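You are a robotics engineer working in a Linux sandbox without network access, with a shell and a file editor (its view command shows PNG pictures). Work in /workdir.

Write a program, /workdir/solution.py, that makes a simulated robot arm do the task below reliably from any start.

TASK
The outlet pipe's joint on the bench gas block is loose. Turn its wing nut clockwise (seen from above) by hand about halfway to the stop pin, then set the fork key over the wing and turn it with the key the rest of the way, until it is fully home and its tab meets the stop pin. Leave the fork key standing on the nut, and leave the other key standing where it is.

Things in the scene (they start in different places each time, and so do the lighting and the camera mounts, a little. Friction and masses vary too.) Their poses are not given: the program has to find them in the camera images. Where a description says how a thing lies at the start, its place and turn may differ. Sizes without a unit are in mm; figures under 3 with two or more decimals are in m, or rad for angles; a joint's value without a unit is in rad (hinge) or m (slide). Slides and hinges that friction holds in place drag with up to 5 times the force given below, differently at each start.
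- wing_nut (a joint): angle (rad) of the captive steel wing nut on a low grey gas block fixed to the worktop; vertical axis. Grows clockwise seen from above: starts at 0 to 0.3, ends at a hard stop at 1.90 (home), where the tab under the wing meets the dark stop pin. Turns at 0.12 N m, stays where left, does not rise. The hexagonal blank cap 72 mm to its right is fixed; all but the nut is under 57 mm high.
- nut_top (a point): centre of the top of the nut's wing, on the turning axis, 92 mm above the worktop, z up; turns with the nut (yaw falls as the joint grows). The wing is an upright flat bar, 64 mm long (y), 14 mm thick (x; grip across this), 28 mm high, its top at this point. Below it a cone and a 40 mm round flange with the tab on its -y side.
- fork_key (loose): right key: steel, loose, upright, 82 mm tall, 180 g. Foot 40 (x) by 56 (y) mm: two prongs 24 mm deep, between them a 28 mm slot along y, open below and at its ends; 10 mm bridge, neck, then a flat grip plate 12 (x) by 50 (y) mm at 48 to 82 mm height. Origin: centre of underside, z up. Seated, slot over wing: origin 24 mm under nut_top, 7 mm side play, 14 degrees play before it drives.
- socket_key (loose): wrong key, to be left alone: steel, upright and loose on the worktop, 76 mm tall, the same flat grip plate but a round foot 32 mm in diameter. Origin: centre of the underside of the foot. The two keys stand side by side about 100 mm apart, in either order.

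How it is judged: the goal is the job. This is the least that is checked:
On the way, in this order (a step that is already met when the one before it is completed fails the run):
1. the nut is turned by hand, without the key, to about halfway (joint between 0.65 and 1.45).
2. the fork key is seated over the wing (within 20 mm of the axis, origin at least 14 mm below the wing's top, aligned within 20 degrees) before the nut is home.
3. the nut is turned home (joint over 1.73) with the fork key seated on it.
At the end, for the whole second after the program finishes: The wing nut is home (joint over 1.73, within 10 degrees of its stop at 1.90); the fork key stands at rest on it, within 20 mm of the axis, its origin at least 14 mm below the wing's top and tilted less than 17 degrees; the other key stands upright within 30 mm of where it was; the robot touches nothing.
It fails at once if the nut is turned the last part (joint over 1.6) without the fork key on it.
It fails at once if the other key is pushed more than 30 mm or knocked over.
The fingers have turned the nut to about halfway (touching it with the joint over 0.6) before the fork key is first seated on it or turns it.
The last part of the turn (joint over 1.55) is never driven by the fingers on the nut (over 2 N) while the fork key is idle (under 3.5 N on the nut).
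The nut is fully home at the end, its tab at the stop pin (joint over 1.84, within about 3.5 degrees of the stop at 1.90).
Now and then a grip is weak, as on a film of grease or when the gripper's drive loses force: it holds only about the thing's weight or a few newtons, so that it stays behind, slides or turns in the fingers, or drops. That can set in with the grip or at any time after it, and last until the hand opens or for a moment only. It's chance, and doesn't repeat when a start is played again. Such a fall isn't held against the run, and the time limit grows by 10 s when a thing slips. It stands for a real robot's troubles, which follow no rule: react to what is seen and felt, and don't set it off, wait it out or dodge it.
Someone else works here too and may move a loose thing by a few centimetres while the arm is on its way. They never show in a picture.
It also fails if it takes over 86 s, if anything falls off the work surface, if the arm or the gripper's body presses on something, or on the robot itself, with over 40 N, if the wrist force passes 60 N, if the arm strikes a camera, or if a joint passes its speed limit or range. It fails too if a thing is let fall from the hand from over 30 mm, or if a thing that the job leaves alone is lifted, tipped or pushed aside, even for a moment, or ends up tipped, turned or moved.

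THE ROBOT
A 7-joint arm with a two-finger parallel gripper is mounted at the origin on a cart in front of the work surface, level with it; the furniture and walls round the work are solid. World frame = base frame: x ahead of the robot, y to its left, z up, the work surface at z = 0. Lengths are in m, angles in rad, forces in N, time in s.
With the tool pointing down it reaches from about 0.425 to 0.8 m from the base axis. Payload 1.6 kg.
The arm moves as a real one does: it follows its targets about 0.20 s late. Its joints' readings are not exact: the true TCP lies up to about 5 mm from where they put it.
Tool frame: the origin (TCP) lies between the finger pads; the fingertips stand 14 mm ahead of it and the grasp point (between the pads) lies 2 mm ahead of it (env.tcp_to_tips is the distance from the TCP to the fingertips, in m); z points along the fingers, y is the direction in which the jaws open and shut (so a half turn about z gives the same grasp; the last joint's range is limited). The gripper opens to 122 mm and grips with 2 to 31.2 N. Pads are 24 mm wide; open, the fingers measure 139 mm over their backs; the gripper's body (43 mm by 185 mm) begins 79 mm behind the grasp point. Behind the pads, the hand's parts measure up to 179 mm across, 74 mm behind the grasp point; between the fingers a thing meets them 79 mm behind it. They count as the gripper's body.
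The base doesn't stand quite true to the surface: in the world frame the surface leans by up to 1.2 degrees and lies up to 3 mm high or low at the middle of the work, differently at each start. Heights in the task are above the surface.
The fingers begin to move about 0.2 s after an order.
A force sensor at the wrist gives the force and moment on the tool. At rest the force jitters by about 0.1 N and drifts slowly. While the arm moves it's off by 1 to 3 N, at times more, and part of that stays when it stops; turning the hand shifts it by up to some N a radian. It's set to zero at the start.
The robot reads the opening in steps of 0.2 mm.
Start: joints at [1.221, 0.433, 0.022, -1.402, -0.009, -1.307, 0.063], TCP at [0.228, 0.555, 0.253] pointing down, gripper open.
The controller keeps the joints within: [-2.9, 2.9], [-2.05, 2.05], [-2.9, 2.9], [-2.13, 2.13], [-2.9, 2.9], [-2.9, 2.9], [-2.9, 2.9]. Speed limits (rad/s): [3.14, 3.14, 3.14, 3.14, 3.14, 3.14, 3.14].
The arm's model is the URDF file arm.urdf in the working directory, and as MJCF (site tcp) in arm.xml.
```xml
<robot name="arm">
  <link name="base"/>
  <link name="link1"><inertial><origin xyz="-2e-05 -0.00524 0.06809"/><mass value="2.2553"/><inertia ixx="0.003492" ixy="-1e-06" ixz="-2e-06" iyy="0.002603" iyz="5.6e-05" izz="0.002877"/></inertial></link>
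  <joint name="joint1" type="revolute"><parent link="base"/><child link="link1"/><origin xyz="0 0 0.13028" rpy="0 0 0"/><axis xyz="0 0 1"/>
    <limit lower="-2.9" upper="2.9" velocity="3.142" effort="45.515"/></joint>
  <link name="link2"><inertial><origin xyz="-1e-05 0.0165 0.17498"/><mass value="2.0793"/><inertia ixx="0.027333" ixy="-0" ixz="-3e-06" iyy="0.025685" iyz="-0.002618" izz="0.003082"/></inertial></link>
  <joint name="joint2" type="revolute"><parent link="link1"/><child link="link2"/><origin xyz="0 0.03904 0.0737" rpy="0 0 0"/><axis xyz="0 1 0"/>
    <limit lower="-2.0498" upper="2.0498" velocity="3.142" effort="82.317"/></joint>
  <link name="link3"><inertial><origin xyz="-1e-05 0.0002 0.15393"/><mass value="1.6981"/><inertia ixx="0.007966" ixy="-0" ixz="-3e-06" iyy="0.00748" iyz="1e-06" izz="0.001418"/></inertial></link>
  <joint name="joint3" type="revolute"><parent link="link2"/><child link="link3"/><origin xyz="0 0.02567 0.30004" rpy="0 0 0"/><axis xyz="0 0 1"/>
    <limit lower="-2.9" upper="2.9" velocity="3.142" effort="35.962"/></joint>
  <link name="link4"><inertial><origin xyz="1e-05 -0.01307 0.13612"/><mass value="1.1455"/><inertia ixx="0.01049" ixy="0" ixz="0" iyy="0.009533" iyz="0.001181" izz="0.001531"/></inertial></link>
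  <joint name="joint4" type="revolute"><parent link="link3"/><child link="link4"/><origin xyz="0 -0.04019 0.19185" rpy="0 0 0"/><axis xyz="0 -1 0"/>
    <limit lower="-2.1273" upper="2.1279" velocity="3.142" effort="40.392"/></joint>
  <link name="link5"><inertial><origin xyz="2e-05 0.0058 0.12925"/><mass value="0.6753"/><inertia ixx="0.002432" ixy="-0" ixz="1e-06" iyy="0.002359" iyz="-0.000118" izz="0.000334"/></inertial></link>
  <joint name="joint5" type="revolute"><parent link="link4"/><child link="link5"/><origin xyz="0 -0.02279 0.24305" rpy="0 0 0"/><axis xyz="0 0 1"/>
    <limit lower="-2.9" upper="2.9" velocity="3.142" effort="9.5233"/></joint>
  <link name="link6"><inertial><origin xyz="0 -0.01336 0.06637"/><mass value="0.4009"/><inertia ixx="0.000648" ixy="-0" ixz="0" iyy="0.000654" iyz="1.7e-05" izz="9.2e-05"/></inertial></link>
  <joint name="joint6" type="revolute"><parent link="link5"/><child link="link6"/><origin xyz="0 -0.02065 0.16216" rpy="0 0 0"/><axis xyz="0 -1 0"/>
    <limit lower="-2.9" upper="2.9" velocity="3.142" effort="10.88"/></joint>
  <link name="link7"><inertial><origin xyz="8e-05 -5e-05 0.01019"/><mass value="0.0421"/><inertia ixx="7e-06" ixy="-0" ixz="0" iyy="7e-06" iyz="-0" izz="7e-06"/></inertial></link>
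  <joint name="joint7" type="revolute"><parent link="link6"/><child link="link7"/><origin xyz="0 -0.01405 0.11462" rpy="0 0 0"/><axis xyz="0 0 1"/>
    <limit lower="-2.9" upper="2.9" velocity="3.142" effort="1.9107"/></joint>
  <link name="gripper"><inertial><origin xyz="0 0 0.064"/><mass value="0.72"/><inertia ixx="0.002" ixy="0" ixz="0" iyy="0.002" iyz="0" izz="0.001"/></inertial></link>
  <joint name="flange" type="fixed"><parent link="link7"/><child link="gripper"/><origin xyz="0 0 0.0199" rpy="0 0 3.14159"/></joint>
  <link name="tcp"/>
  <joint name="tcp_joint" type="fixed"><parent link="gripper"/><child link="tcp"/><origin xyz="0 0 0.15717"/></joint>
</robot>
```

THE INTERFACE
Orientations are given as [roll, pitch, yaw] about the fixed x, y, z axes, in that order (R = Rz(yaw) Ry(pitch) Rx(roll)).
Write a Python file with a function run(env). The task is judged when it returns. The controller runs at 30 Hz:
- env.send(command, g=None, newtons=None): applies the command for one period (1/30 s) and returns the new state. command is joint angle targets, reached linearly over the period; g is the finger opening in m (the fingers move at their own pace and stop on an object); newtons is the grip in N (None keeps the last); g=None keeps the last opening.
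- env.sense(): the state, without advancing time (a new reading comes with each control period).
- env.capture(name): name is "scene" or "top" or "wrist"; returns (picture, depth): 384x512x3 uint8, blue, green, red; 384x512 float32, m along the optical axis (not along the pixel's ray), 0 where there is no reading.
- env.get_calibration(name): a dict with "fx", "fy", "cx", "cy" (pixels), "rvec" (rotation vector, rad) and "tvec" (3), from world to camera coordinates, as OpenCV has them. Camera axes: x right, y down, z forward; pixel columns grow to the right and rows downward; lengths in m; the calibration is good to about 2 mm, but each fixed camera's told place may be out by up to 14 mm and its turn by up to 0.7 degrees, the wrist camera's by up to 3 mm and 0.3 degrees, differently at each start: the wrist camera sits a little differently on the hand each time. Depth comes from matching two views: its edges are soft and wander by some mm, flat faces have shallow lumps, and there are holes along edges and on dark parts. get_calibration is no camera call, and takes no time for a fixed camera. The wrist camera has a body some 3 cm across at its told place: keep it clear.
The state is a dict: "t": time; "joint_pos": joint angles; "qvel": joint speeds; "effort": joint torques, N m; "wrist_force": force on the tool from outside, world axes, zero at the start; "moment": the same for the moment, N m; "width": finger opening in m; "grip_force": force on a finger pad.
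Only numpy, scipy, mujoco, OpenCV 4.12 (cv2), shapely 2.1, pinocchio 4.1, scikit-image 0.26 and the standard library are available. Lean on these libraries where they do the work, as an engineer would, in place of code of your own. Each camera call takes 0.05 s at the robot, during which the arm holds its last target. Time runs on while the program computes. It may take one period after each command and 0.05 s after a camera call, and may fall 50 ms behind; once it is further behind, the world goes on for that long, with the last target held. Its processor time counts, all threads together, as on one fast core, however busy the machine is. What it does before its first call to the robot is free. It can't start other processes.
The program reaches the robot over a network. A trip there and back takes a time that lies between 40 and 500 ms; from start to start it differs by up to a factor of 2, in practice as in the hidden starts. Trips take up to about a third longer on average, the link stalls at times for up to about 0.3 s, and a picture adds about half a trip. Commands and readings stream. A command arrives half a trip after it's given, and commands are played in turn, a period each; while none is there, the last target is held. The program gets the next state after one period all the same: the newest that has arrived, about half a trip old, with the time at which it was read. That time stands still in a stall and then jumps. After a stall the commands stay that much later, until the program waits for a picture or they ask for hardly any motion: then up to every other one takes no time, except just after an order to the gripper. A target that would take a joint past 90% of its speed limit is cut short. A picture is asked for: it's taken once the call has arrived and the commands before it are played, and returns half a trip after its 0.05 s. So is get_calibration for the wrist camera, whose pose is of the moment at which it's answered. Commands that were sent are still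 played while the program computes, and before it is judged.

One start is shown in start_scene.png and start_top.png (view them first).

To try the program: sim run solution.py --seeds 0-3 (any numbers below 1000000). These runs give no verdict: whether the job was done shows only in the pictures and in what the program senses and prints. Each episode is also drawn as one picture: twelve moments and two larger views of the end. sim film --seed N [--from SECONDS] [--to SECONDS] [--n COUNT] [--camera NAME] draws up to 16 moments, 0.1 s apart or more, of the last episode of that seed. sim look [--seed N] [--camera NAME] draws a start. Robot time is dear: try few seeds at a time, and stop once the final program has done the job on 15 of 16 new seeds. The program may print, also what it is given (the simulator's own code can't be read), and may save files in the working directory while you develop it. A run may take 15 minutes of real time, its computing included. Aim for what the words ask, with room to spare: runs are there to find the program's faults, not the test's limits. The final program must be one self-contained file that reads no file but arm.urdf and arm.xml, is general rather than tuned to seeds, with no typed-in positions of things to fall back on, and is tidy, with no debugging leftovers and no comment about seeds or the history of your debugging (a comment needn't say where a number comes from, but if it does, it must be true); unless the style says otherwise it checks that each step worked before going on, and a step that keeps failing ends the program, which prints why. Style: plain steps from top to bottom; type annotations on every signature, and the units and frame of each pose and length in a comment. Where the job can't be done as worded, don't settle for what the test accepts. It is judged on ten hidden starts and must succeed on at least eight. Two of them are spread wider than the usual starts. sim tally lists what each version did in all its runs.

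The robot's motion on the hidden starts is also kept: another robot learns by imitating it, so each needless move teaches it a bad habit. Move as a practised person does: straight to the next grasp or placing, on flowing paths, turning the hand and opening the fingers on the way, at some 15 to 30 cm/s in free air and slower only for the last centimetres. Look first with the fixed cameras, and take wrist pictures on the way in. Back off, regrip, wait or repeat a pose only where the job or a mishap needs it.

View /workdir/start_scene.png

View /workdir/start_top.png

```bash
cd /workdir; ls -la; cat arm.xml; sim --help; sim run --help; sim look --help; sim film --help; nproc
```

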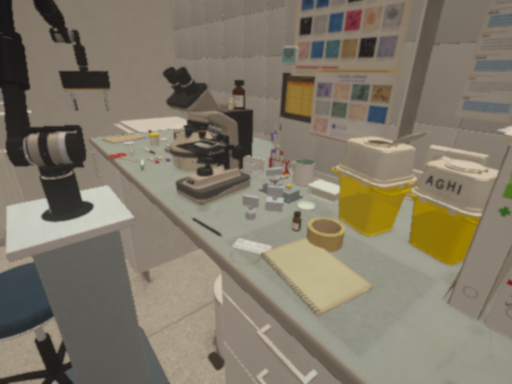

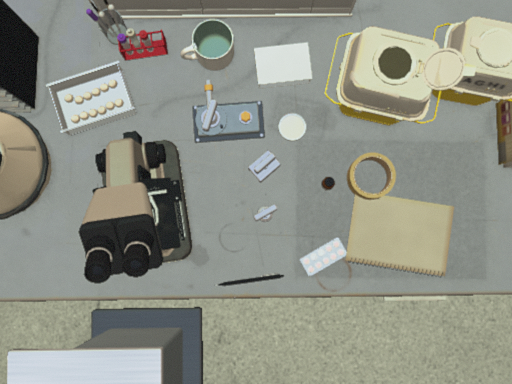

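```text
total 528
drwxr-xr-x  3 agent agent   4096 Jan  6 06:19 .
drwxr-xr-x 23 root  root    4096 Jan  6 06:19 ..
-rw-r--r--  1 agent agent   3451 Jan  1  1970 arm.urdf
-rw-r--r--  1 agent agent   2393 Jan  1  1970 arm.xml
drwxr-xr-x  2 agent agent   4096 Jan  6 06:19 pics
-rw-r--r--  1 agent agent 212592 Jan  1  1970 start_scene.png
-rw-r--r--  1 agent agent 307056 Jan  1  1970 start_top.png
<mujoco model="arm">
  <compiler angle="radian" eulerseq="XYZ"/>
  <worldbody>
    <body name="link1" pos="0 0 0.13028" euler="0 0 0">
      <joint name="joint1" axis="0 0 1" range="-2.9 2.9" armature="0.234"/>
      <inertial pos="-2e-05 -0.00524 0.06809" mass="2.2553" fullinertia="0.003492 0.002603 0.002877 -1e-06 -2e-06 5.6e-05"/>
      <body name="link2" pos="0 0.03904 0.0737" euler="0 0 0">
        <joint name="joint2" axis="0 1 0" range="-2.0498 2.0498" armature="0.406"/>
        <inertial pos="-1e-05 0.0165 0.17498" mass="2.0793" fullinertia="0.027333 0.025685 0.003082 -0 -3e-06 -0.002618"/>
        <body name="link3" pos="0 0.02567 0.30004" euler="0 0 0">
          <joint name="joint3" axis="0 0 1" range="-2.9 2.9" armature="0.0949"/>
          <inertial pos="-1e-05 0.0002 0.15393" mass="1.6981" fullinertia="0.007966 0.00748 0.001418 -0 -3e-06 1e-06"/>
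          <body name="link4" pos="0 -0.04019 0.19185" euler="0 0 0">
            <joint name="joint4" axis="0 -1 0" range="-2.1273 2.1279" armature="0.101"/>
            <inertial pos="1e-05 -0.01307 0.13612" mass="1.1455" fullinertia="0.01049 0.009533 0.001531 0 0 0.001181"/>
            <body name="link5" pos="0 -0.02279 0.24305" euler="0 0 0">
              <joint name="joint5" axis="0 0 1" range="-2.9 2.9" armature="0.0191"/>
              <inertial pos="2e-05 0.0058 0.12925" mass="0.6753" fullinertia="0.002432 0.002359 0.000334 -0 1e-06 -0.000118"/>
              <body name="link6" pos="0 -0.02065 0.16216" euler="0 0 0">
                <joint name="joint6" axis="0 -1 0" range="-2.9 2.9" armature="0.0193"/>
                <inertial pos="0 -0.01336 0.06637" mass="0.4009" fullinertia="0.000648 0.000654 9.2e-05 -0 0 1.7e-05"/>
                <body name="link7" pos="0 -0.01405 0.11462" euler="0 0 0">
                  <joint name="joint7" axis="0 0 1" range="-2.9 2.9" armature="0.00217"/>
                  <inertial pos="8e-05 -5e-05 0.01019" mass="0.0421" fullinertia="7e-06 7e-06 7e-06 -0 0 -0"/>
                  <body name="gripper" pos="0 0 0.0199" euler="0 0 3.14159">
                    <inertial pos="0 0 0.064" mass="0.72" diaginertia="0.002 0.002 0.001"/>
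                    <site name="tcp" pos="0 0 0.15717"/>
                  </body>
                </body>
              </body>
            </body>
          </body>
        </body>
      </body>
    </body>
  </worldbody>
</mujoco>usage: sim [-h] {run,look,film,tally} ...

positional arguments:
  {run,look,film,tally}

options:
  -h, --help            show this help message and exit
usage: sim run [-h] [--seeds SEEDS] [--film] program

positional arguments:
  program

options:
  -h, --help     show this help message and exit
  --seeds SEEDS
  --film
usage: sim look [-h] [--seed SEED] [--camera CAMERA]

options:
  -h, --help       show this help message and exit
  --seed SEED
  --camera CAMERA
usage: sim film [-h] [--seed SEED] [--from START] [--to STOP] [--n N]
                [--camera CAMERA]

options:
  -h, --help       show this help message and exit
  --seed SEED
  --from START
  --to STOP
  --n N
  --camera CAMERA
4
```

```bash
cd /workdir; for s in 1 2 3; do sim look --seed $s --camera top; done; sim look --seed 1 --camera wrist;  sim look --seed 1; ls pics; sim tally
```

```text
picture: /workdir/pics/look_1.png
picture: /workdir/pics/look_2.png
picture: /workdir/pics/look_3.png
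picture: /workdir/pics/look_4.png
picture: /workdir/pics/look_5.png
look_1.png
look_2.png
look_3.png
look_4.png
look_5.png
no runs yet
```

```bash
cd /workdir; python -c "
import cv2,numpy as np
ims=[cv2.imread(f'pics/look_{i}.png') for i in range(1,6)]
print([i.shape for i in ims])
ims=[cv2.resize(i,(768,576)) for i in ims]
cv2.imwrite('m.png',np.vstack([np.hstack(ims[:2]),np.hstack(ims[2:4])]))
"
```

View /workdir/m.png

```text
[(384, 512, 3), (384, 512, 3), (384, 512, 3), (384, 512, 3), (384, 512, 3)]
```

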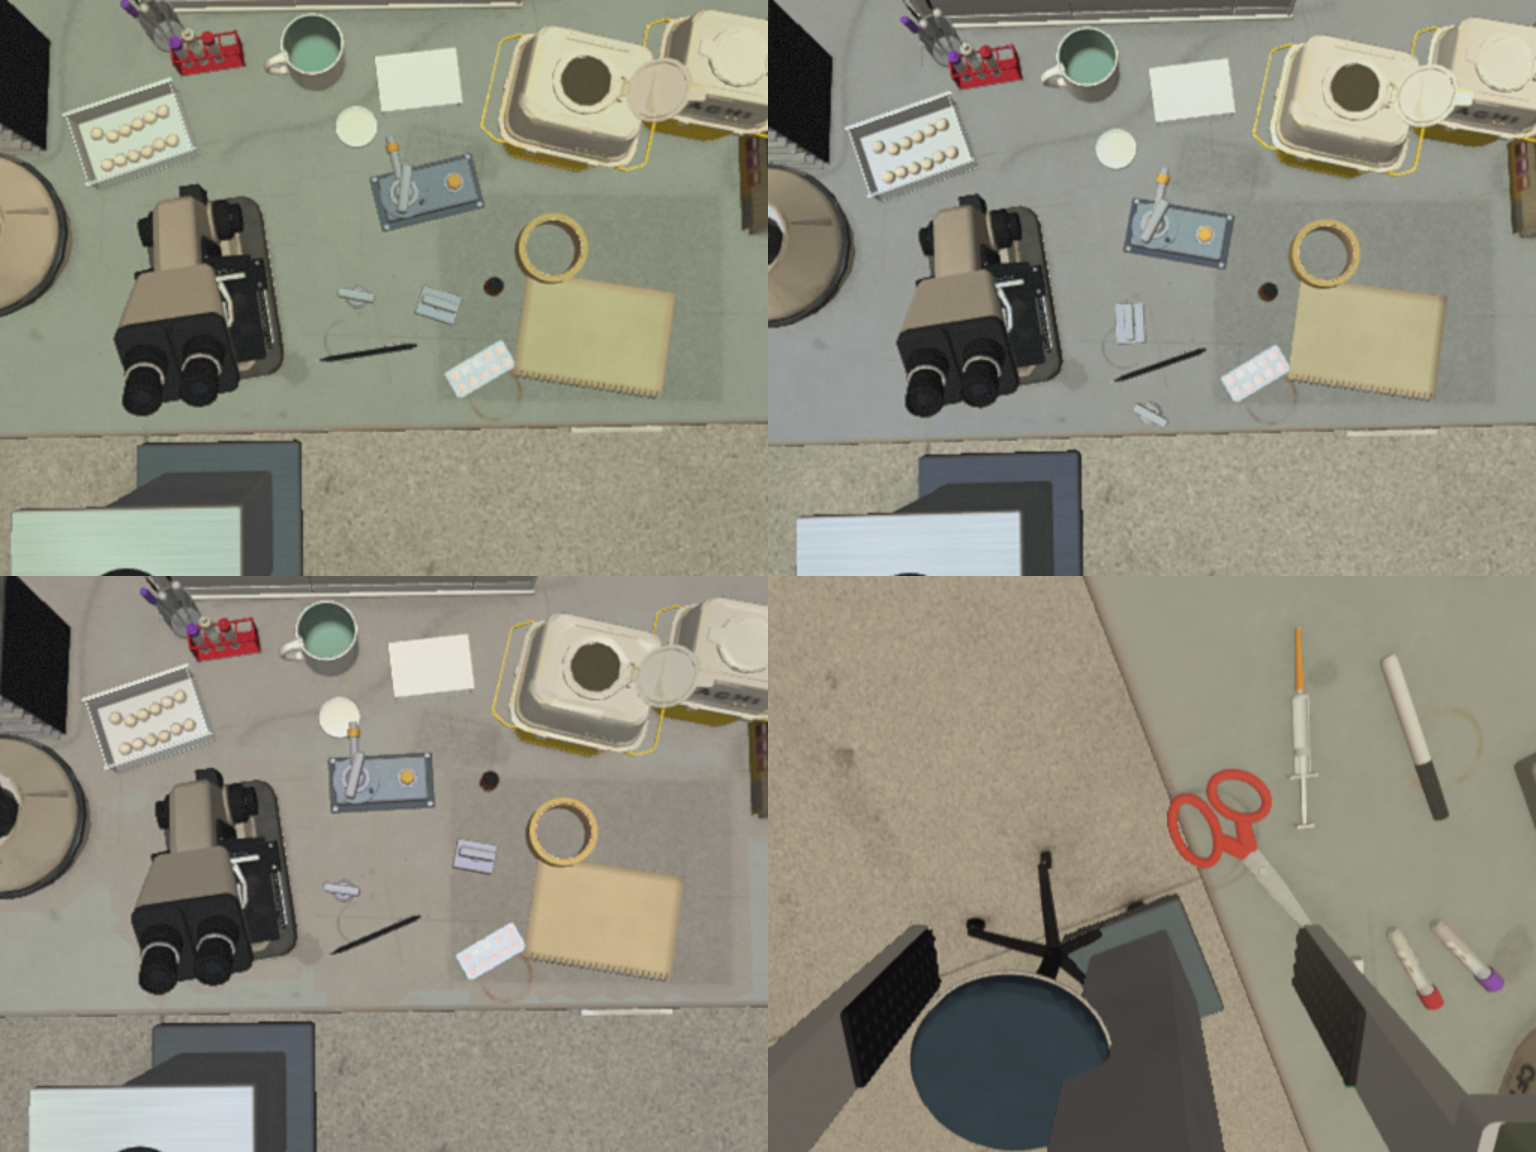

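```bash
cd /workdir; mkdir -p data; cat > grab.py <<'E'
import pickle,time,os,glob
def run(env):
    d={}
    d['s0']=env.sense()
    for n in ('top','scene','wrist'):
        d[n]=env.capture(n)+(env.get_calibration(n),)
        print(n,env.sense()['t'],d[n][2])
    d['top2']=env.capture('top')
    d['s']=env.sense()
    print(d['s'],env.tcp_to_tips,[a for a in dir(env) if not a.startswith('_')])
    k=len(glob.glob('data/g*.pkl'))
    pickle.dump(d,open(f'data/g{k}_{os.getpid()}.pkl','wb'))
E
time sim run grab.py --seeds 0-7; ls data
```

```text
seed 0: ran (4.19 s)
  peaks (forces smoothed over 0.04 s; joint_speed as a share of its limit): {'wrist_N': 0.05, 'joint_speed': 0.0}
  printed:
    top 0.4333 {'fx': 655.5059334133771, 'fy': 655.5059334133771, 'cx': 258.7878094997794, 'cy': 193.1685402125358, 'rvec': array([ 2.17064183, -2.17810427,  0.0792699 ]), 'tvec': array([-0.34609273,  0.48286583,  1.3666457 ])}
    scene 1.0417 {'fx': 275.1809802788086, 'fy': 275.1809802788086, 'cx': 257.8729266950459, 'cy': 190.24814861757704, 'rvec': array([ 1.83883212, -0.69567442,  0.41573375]), 'tvec': array([-0.58535251,  0.10471156,  0.88653615])}
    wrist 2.1 {'fx': 323.09142160736207, 'fy': 323.09142160736207, 'cx': 252.4336938827279, 'cy': 188.98955965711522, 'rvec': array([-2.79326855,  0.5447059 ,  0.09266391]), 'tvec': array([-0.00382412,  0.53385114,  0.57016805])}
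    {'t': 2.7083, 'joint_pos': array([ 1.2241206 ,  0.43295966,  0.02578425, -1.40945317, -0.00388011,
           -1.30360187,  0.06464515]), 'qvel': array([ 3.59438138e-04, -3.32837773e-05, -2.88347804e-03, -3.97109275e-04,
           -7.71467445e-04, -2.04569642e-03, -2.34078373e-03]), 'effort': array([-6.60102289e-02, -2.62368244e+01, -1.09169798e+00,  7.78819345e+00,
           -3.71868195e-01, -2.47827799e-02, -3.26058683e-03]), 'wrist_force': array([ 0.03192077,  0.01853181, -0.04985742]), 'moment': array([-0.00018634,  0.00094226,  0.00291393]), 'grip_force': 0.0, 'width': 0.121923} 0.014 ['PlanningError', 'capture', 'get_calibration', 'send', 'sense', 'tcp_to_tips']
seed 1: ran (2.91 s)
  peaks (forces smoothed over 0.04 s; joint_speed as a share of its limit): {'wrist_N': 0.61, 'joint_speed': 0.01}
  printed:
    top 0.2333 {'fx': 655.5059334133771, 'fy': 655.5059334133771, 'cx': 258.7878094997794, 'cy': 193.1685402125358, 'rvec': array([ 2.17987541, -2.22157858,  0.04923066]), 'tvec': array([-0.34682897,  0.44491276,  1.36778757])}
    scene 0.6 {'fx': 275.1809802788086, 'fy': 275.1809802788086, 'cx': 257.8729266950459, 'cy': 190.24814861757704, 'rvec': array([ 1.86758696, -0.68516035,  0.43525328]), 'tvec': array([-0.59904428,  0.09270929,  0.85245465])}
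    wrist 1.15 {'fx': 323.09142160736207, 'fy': 323.09142160736207, 'cx': 252.4336938827279, 'cy': 188.98955965711522, 'rvec': array([-2.79889162,  0.54296905,  0.09120775]), 'tvec': array([-0.00413765,  0.53739729,  0.57107127])}
    {'t': 1.5, 'joint_pos': array([ 1.22552118,  0.43296593,  0.02563098, -1.4018641 , -0.00386646,
           -1.305916  ,  0.0638391 ]), 'qvel': array([-0.00052957, -0.00029267, -0.00491548,  0.00149434, -0.00362699,
           -0.00035677,  0.00173483]), 'effort': array([-5.12982499e-01, -2.58636675e+01, -1.09250996e+00,  1.08149882e+01,
           -3.85567028e-01,  1.34661008e-02,  9.47097246e-04]), 'wrist_force': array([-0.28110757,  0.03341248,  0.05406047]), 'moment': array([ 0.01160793,  0.03023382, -0.00322017]), 'grip_force': 0.0, 'width': 0.121923} 0.014 ['PlanningError', 'capture', 'get_calibration', 'send', 'sense', 'tcp_to_tips']
seed 2: ran (3.63 s)
  peaks (forces smoothed over 0.04 s; joint_speed as a share of its limit): {'wrist_N': 1.23, 'joint_speed': 0.01}
  printed:
    top 0.3583 {'fx': 655.5059334133771, 'fy': 655.5059334133771, 'cx': 258.7878094997794, 'cy': 193.1685402125358, 'rvec': array([ 2.13264785, -2.20095649,  0.07318231]), 'tvec': array([-0.34328176,  0.47950141,  1.39253728])}
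    scene 0.8583 {'fx': 275.1809802788086, 'fy': 275.1809802788086, 'cx': 257.8729266950459, 'cy': 190.24814861757704, 'rvec': array([ 1.85753513, -0.66964397,  0.44636312]), 'tvec': array([-0.58603993,  0.07242803,  0.88127745])}
    wrist 1.675 {'fx': 323.09142160736207, 'fy': 323.09142160736207, 'cx': 252.4336938827279, 'cy': 188.98955965711522, 'rvec': array([-2.78915455,  0.54676347,  0.09107239]), 'tvec': array([-0.00609886,  0.53592051,  0.5702607 ])}
    {'t': 2.1583, 'joint_pos': array([ 1.22025433,  0.44193264,  0.02578314, -1.40217882, -0.0059755 ,
           -1.30521904,  0.06292911]), 'qvel': array([0.0012851 , 0.00103814, 0.00148129, 0.00519122, 0.00188851,
           0.00341995, 0.0001954 ]), 'effort': array([-1.67817625e-01, -1.77949720e+01, -1.09197257e+00,  9.91182943e+00,
           -3.95910029e-01, -2.60087021e-01,  6.54351927e-03]), 'wrist_force': array([ 0.13919721, -0.13338464,  0.88361224]), 'moment': array([ 0.00819378, -0.00918108, -0.00414852]), 'grip_force': 0.0, 'width': 0.121923} 0.014 ['PlanningError', 'capture', 'get_calibration', 'send', 'sense', 'tcp_to_tips']
seed 3: ran (3.09 s)
  peaks (forces smoothed over 0.04 s; joint_speed as a share of its limit): {'wrist_N': 1.24, 'joint_speed': 0.01}
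  printed:
    top 0.2583 {'fx': 655.5059334133771, 'fy': 655.5059334133771, 'cx': 258.7878094997794, 'cy': 193.1685402125358, 'rvec': array([ 2.1615763 , -2.18845977,  0.08952483]), 'tvec': array([-0.3618098 ,  0.46147101,  1.37813527])}
    scene 0.6583 {'fx': 275.1809802788086, 'fy': 275.1809802788086, 'cx': 257.8729266950459, 'cy': 190.24814861757704, 'rvec': array([ 1.87108835, -0.6077889 ,  0.47145938]), 'tvec': array([-0.57180542,  0.05601731,  0.87301278])}
    wrist 1.3 {'fx': 323.09142160736207, 'fy': 323.09142160736207, 'cx': 252.4336938827279, 'cy': 188.98955965711522, 'rvec': array([-2.79075427,  0.55034881,  0.09095551]), 'tvec': array([-0.00671653,  0.53731604,  0.56957988])}
    {'t': 1.675, 'joint_pos': array([ 1.21719381,  0.44203531,  0.02565518, -1.4022334 , -0.00591949,
           -1.30354425,  0.06188624]), 'qvel': array([ 0.0019884 , -0.00507935,  0.00112299,  0.00453862,  0.00279741,
            0.00165738, -0.00152606]), 'effort': array([ 2.04842778e-01, -1.77662806e+01, -9.07650364e-01,  1.00738207e+01,
           -3.98997789e-01, -5.07449869e-02,  7.64292061e-03]), 'wrist_force': array([ 0.35112563, -0.13533936,  0.34021239]), 'moment': array([ 0.00311866, -0.03001381, -0.00957899]), 'grip_force': 0.0, 'width': 0.121923} 0.014 ['PlanningError', 'capture', 'get_calibration', 'send', 'sense', 'tcp_to_tips']
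seed 4: ran (4.12 s)
  peaks (forces smoothed over 0.04 s; joint_speed as a share of its limit): {'wrist_N': 1.11, 'joint_speed': 0.01}
  printed:
    top 0.4417 {'fx': 655.5059334133771, 'fy': 655.5059334133771, 'cx': 258.7878094997794, 'cy': 193.1685402125358, 'rvec': array([ 2.14633471, -2.22784702,  0.09189333]), 'tvec': array([-0.34654644,  0.49161081,  1.34606586])}
    scene 1.05 {'fx': 275.1809802788086, 'fy': 275.1809802788086, 'cx': 257.8729266950459, 'cy': 190.24814861757704, 'rvec': array([ 1.91116374, -0.69554299,  0.43633455]), 'tvec': array([-0.59114601,  0.07837253,  0.8645387 ])}
    wrist 2.025 {'fx': 323.09142160736207, 'fy': 323.09142160736207, 'cx': 252.4336938827279, 'cy': 188.98955965711522, 'rvec': array([-2.79097718,  0.54260605,  0.09296693]), 'tvec': array([-0.00367401,  0.53633366,  0.5700477 ])}
    {'t': 2.625, 'joint_pos': array([ 1.22554494,  0.44184511,  0.02567437, -1.40213296, -0.0038747 ,
           -1.30474431,  0.0646491 ]), 'qvel': array([ 0.00031927, -0.00051478,  0.00119068,  0.00122697, -0.00083686,
            0.00108564,  0.00085205]), 'effort': array([-2.14271247e-01, -1.73986187e+01, -1.06337823e+00,  1.03481016e+01,
           -3.71887649e-01, -1.93119579e-01, -1.88022231e-03]), 'wrist_force': array([0.09417964, 0.14761372, 0.82599368]), 'moment': array([ 0.00783203, -0.01280263, -0.00685223]), 'grip_force': 0.0, 'width': 0.121923} 0.014 ['PlanningError', 'capture', 'get_calibration', 'send', 'sense', 'tcp_to_tips']
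seed 5: ran (3.02 s)
  peaks (forces smoothed over 0.04 s; joint_speed as a share of its limit): {'wrist_N': 0.14, 'joint_speed': 0.0}
  printed:
    top 0.2583 {'fx': 655.5059334133771, 'fy': 655.5059334133771, 'cx': 258.7878094997794, 'cy': 193.1685402125358, 'rvec': array([ 2.13787909, -2.19500939,  0.08698642]), 'tvec': array([-0.35144741,  0.47737605,  1.37732052])}
    scene 0.625 {'fx': 275.1809802788086, 'fy': 275.1809802788086, 'cx': 257.8729266950459, 'cy': 190.24814861757704, 'rvec': array([ 1.81993743, -0.68957753,  0.44879791]), 'tvec': array([-0.59059029,  0.12041977,  0.84237776])}
    wrist 1.225 {'fx': 323.09142160736207, 'fy': 323.09142160736207, 'cx': 252.4336938827279, 'cy': 188.98955965711522, 'rvec': array([-2.79375043,  0.54231356,  0.09239559]), 'tvec': array([-0.00395098,  0.53388881,  0.57015142])}
    {'t': 1.6083, 'joint_pos': array([ 1.22545776,  0.43296309,  0.02582828, -1.40943092, -0.00386716,
           -1.30355084,  0.0643686 ]), 'qvel': array([-0.00169353, -0.00366136, -0.00235146,  0.00055987,  0.00160961,
           -0.00133536,  0.00019643]), 'effort': array([-2.58606270e-01, -2.63729312e+01, -1.12746808e+00,  7.77068459e+00,
           -3.72858810e-01, -3.59224060e-02, -1.79621324e-03]), 'wrist_force': array([ 0.09612419, -0.09083172, -0.05178214]), 'moment': array([-0.00780609, -0.0085594 ,  0.00821453]), 'grip_force': 0.0, 'width': 0.121923} 0.014 ['PlanningError', 'capture', 'get_calibration', 'send', 'sense', 'tcp_to_tips']
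seed 6: ran (3.41 s)
  peaks (forces smoothed over 0.04 s; joint_speed as a share of its limit): {'wrist_N': 1.32, 'joint_speed': 0.01}
  printed:
    top 0.3167 {'fx': 655.5059334133771, 'fy': 655.5059334133771, 'cx': 258.7878094997794, 'cy': 193.1685402125358, 'rvec': array([ 2.21617713, -2.15531568,  0.06946118]), 'tvec': array([-0.38481284,  0.443678  ,  1.39274879])}
    scene 0.7833 {'fx': 275.1809802788086, 'fy': 275.1809802788086, 'cx': 257.8729266950459, 'cy': 190.24814861757704, 'rvec': array([ 1.86594334, -0.69301201,  0.41974388]), 'tvec': array([-0.58261018,  0.12730042,  0.85914826])}
    wrist 1.5167 {'fx': 323.09142160736207, 'fy': 323.09142160736207, 'cx': 252.4336938827279, 'cy': 188.98955965711522, 'rvec': array([-2.79197217,  0.54133866,  0.09276634]), 'tvec': array([-0.00413934,  0.53695748,  0.56959046])}
    {'t': 1.9667, 'joint_pos': array([ 1.22555952,  0.44193143,  0.02570503, -1.40218975, -0.00384601,
           -1.3036549 ,  0.06375082]), 'qvel': array([ 3.34586329e-03, -4.70763446e-03,  2.51214977e-03, -4.77209333e-04,
            1.69090009e-03, -5.86947687e-05, -1.23038539e-04]), 'effort': array([-4.90837550e-01, -1.74852815e+01, -1.09594453e+00,  1.01707614e+01,
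           -3.65997465e-01, -1.04283561e-02,  3.15671019e-03]), 'wrist_force': array([-0.33383317, -0.09222233,  0.64591247]), 'moment': array([ 0.00888346,  0.02034651, -0.00301499]), 'grip_force': 0.0, 'width': 0.121923} 0.014 ['PlanningError', 'capture', 'get_calibration', 'send', 'sense', 'tcp_to_tips']
seed 7: ran (3.87 s)
  peaks (forces smoothed over 0.04 s; joint_speed as a share of its limit): {'wrist_N': 0.06, 'joint_speed': 0.0}
  printed:
    top 0.3917 {'fx': 655.5059334133771, 'fy': 655.5059334133771, 'cx': 258.7878094997794, 'cy': 193.1685402125358, 'rvec': array([ 2.17441065, -2.19803903,  0.10157481]), 'tvec': array([-0.38246956,  0.45617365,  1.3459712 ])}
    scene 0.9333 {'fx': 275.1809802788086, 'fy': 275.1809802788086, 'cx': 257.8729266950459, 'cy': 190.24814861757704, 'rvec': array([ 1.79886082, -0.70337229,  0.4702818 ]), 'tvec': array([-0.60036813,  0.1192125 ,  0.85553871])}
    wrist 1.85 {'fx': 323.09142160736207, 'fy': 323.09142160736207, 'cx': 252.4336938827279, 'cy': 188.98955965711522, 'rvec': array([-2.79943108,  0.5525932 ,  0.08943177]), 'tvec': array([-0.0060962 ,  0.5391486 ,  0.57013055])}
    {'t': 2.3917, 'joint_pos': array([ 1.21735093,  0.4329497 ,  0.02583429, -1.40182085, -0.00599622,
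           -1.30358947,  0.06275783]), 'qvel': array([ 0.00071228, -0.00251397, -0.00015217,  0.00041919,  0.00049449,
           -0.00413817, -0.00166786]), 'effort': array([-5.66212648e-02, -2.64633224e+01, -1.08039711e+00,  1.06650451e+01,
           -4.01816981e-01, -2.24491474e-02, -1.75503398e-03]), 'wrist_force': array([-0.07205857,  0.21721046, -0.18808051]), 'moment': array([ 0.00088058,  0.00746571, -0.00075162]), 'grip_force': 0.0, 'width': 0.121923} 0.014 ['PlanningError', 'capture', 'get_calibration', 'send', 'sense', 'tcp_to_tips']
8 run
g0_1015.pkl
g1_1010.pkl
g2_1014.pkl
g3_1008.pkl
g4_1046.pkl
g5_1043.pkl
g6_1049.pkl
g7_1052.pkl

real	0m20.759s
user	0m0.049s
sys	0m0.008s
```

```bash
cd /workdir; cat > dev.py <<'E'
import pickle,glob,cv2,numpy as np
def load():
    tv=[-0.34609273,-0.34682897,-0.34328176,-0.3618098,-0.34654644,-0.35144741,-0.38481284,-0.38246956]
    D={}
    for f in glob.glob('data/g*.pkl'):
        d=pickle.load(open(f,'rb')); D[int(np.argmin(abs(np.array(tv)-d['top'][2]['tvec'][0])))]=d
    return D
def cloud(dep,c):
    v,u=np.mgrid[:384,:512]
    P=np.dstack([(u-c['cx'])/c['fx']*dep,(v-c['cy'])/c['fy']*dep,dep])
    R=cv2.Rodrigues(np.array(c['rvec']))[0]
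    return (P-c['tvec'])@R
E
python -c "
from dev import *
D=load()
rows=[]
for s in range(8):
    im,dep,c=D[s]['top']; P=cloud(dep,c)
    R=cv2.Rodrigues(c['rvec'])[0]; print(-R.T@c['tvec'], P[250,290], P[100,250])
    h=cv2.applyColorMap(np.clip((P[...,2]+.02)/.13*255,0,255).astype('u1'),cv2.COLORMAP_TURBO); h[dep==0]=0
    rows.append(np.vstack([cv2.resize(x[60:300,170:370],None,fx=2.4,fy=2.4,interpolation=cv2.INTER_NEAREST) for x in (im,h)]))
cv2.imwrite('m.png',np.hstack(rows[:4]));cv2.imwrite('m2.png',np.hstack(rows[4:]))
im,dep,c=D[0]['scene'];R=cv2.Rodrigues(c['rvec'])[0]; print(-R.T@c['tvec'])
import mujoco
m=mujoco.MjModel.from_xml_path('arm.xml');d=mujoco.MjData(m)
for s in range(8):
    d.qpos[:]=D[s]['s']['joint_pos'];mujoco.mj_kinematics(m,d)
    T=d.site_xmat[0].reshape(3,3);p=d.site_xpos[0]
    c=D[s]['wrist'][2];R=cv2.Rodrigues(c['rvec'])[0]
    print(p,T.T@(-R.T@c['tvec']-p), cv2.Rodrigues(T.T@R.T)[0].ravel())
print(T,T.T@R.T)
# whole height map
im,dep,c=D[0]['top']; P=cloud(dep,c)
h=cv2.applyColorMap(np.clip((P[...,2]+.02)/.5*255,0,255).astype('u1'),cv2.COLORMAP_TURBO); h[dep==0]=0
im,dep,c=D[0]['scene']; Q=cloud(dep,c)
h2=cv2.applyColorMap(np.clip((Q[...,2]+.02)/.5*255,0,255).astype('u1'),cv2.COLORMAP_TURBO); h2[dep==0]=0
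cv2.imwrite('m3.png',cv2.resize(np.hstack([h,h2]),None,fx=1.8,fy=1.8))
"
```

View /workdir/m.png

View /workdir/m2.png

View /workdir/m3.png

```text
[ 0.36713818 -0.36126358  1.39834124] [ 0.36178493 -0.41356287 -0.00134583] [ 0.36713818 -0.36126358  1.39834124]
[ 0.37947605 -0.35185174  1.38610202] [ 0.31735763 -0.41890509 -0.00314627] [ 0.6401297  -0.3401661  -0.01374871]
[ 0.34481814 -0.38445047  1.42134526] [ 0.34469353 -0.4213555   0.00506751] [ 0.67350385 -0.34522159  0.01379484]
[ 0.33607757 -0.37278601  1.41109926] [ 0.33547519 -0.43296501 -0.00277583] [ 0.6639457  -0.3506404  -0.00207992]
[ 0.37626228 -0.35046584  1.38176312] [ 0.35772233 -0.42602329 -0.00287808] [ 0.68302989 -0.35358851 -0.01367277]
[ 0.33648649 -0.38146621  1.41055852] [ 0.34577789 -0.42758466 -0.00622771] [ 0.67128266 -0.35005208  0.01688456]
[ 0.36050622 -0.37807467  1.41837058] [ 0.33417707 -0.44324708 -0.00660498] [ 0.65929727 -0.34728318 -0.00136317]
[ 0.34228705 -0.36982427  1.38278177] [ 0.33311175 -0.45186135  0.00115675] [ 0.65283222 -0.37108572  0.00497784]
[-0.0396171  -0.99118634  0.39437108]
[0.22242731 0.5550808  0.2492178 ] [ 0.08034004  0.00861223 -0.13732223] [-0.23256731 -0.23275623  1.55758611]
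[0.22249248 0.55757475 0.25218227] [ 0.08033268  0.00869865 -0.13733295] [-0.2326353  -0.23269302  1.55769285]
[0.22608768 0.55671895 0.24673814] [ 0.08033217  0.00861335 -0.13718083] [-0.2327589  -0.23295244  1.55756908]
[0.22798683 0.55644227 0.24665484] [ 0.08034592  0.0087026  -0.13759645] [-0.23229174 -0.23230565  1.55774733]
[0.22267065 0.55819317 0.24674498] [ 0.08033781  0.00868407 -0.13736746] [-0.23255439 -0.23265786  1.55768777]
[0.2216685  0.55541246 0.24922236] [ 0.08033499  0.00856755 -0.13731709] [-0.23255883 -0.23279398  1.55752532]
[0.22273447 0.55848987 0.24666698] [ 0.08033865  0.00863956 -0.13725271] [-0.23269357 -0.2328289   1.55760905]
[0.2277444  0.55627238 0.25227086] [ 0.08033911  0.00864046 -0.13732363] [-0.23259377 -0.2327466   1.55761717]
[[ 0.38129787  0.92444486 -0.00369144]
 [ 0.92444721 -0.38127959  0.00482049]
 [ 0.00304881 -0.00525058 -0.99998157]] [[ 6.03088393e-04 -9.56374562e-01 -2.92142661e-01]
 [ 9.99999800e-01  6.31744361e-04 -3.75146495e-06]
 [ 1.88147284e-04 -2.92142600e-01  9.56374752e-01]]
```

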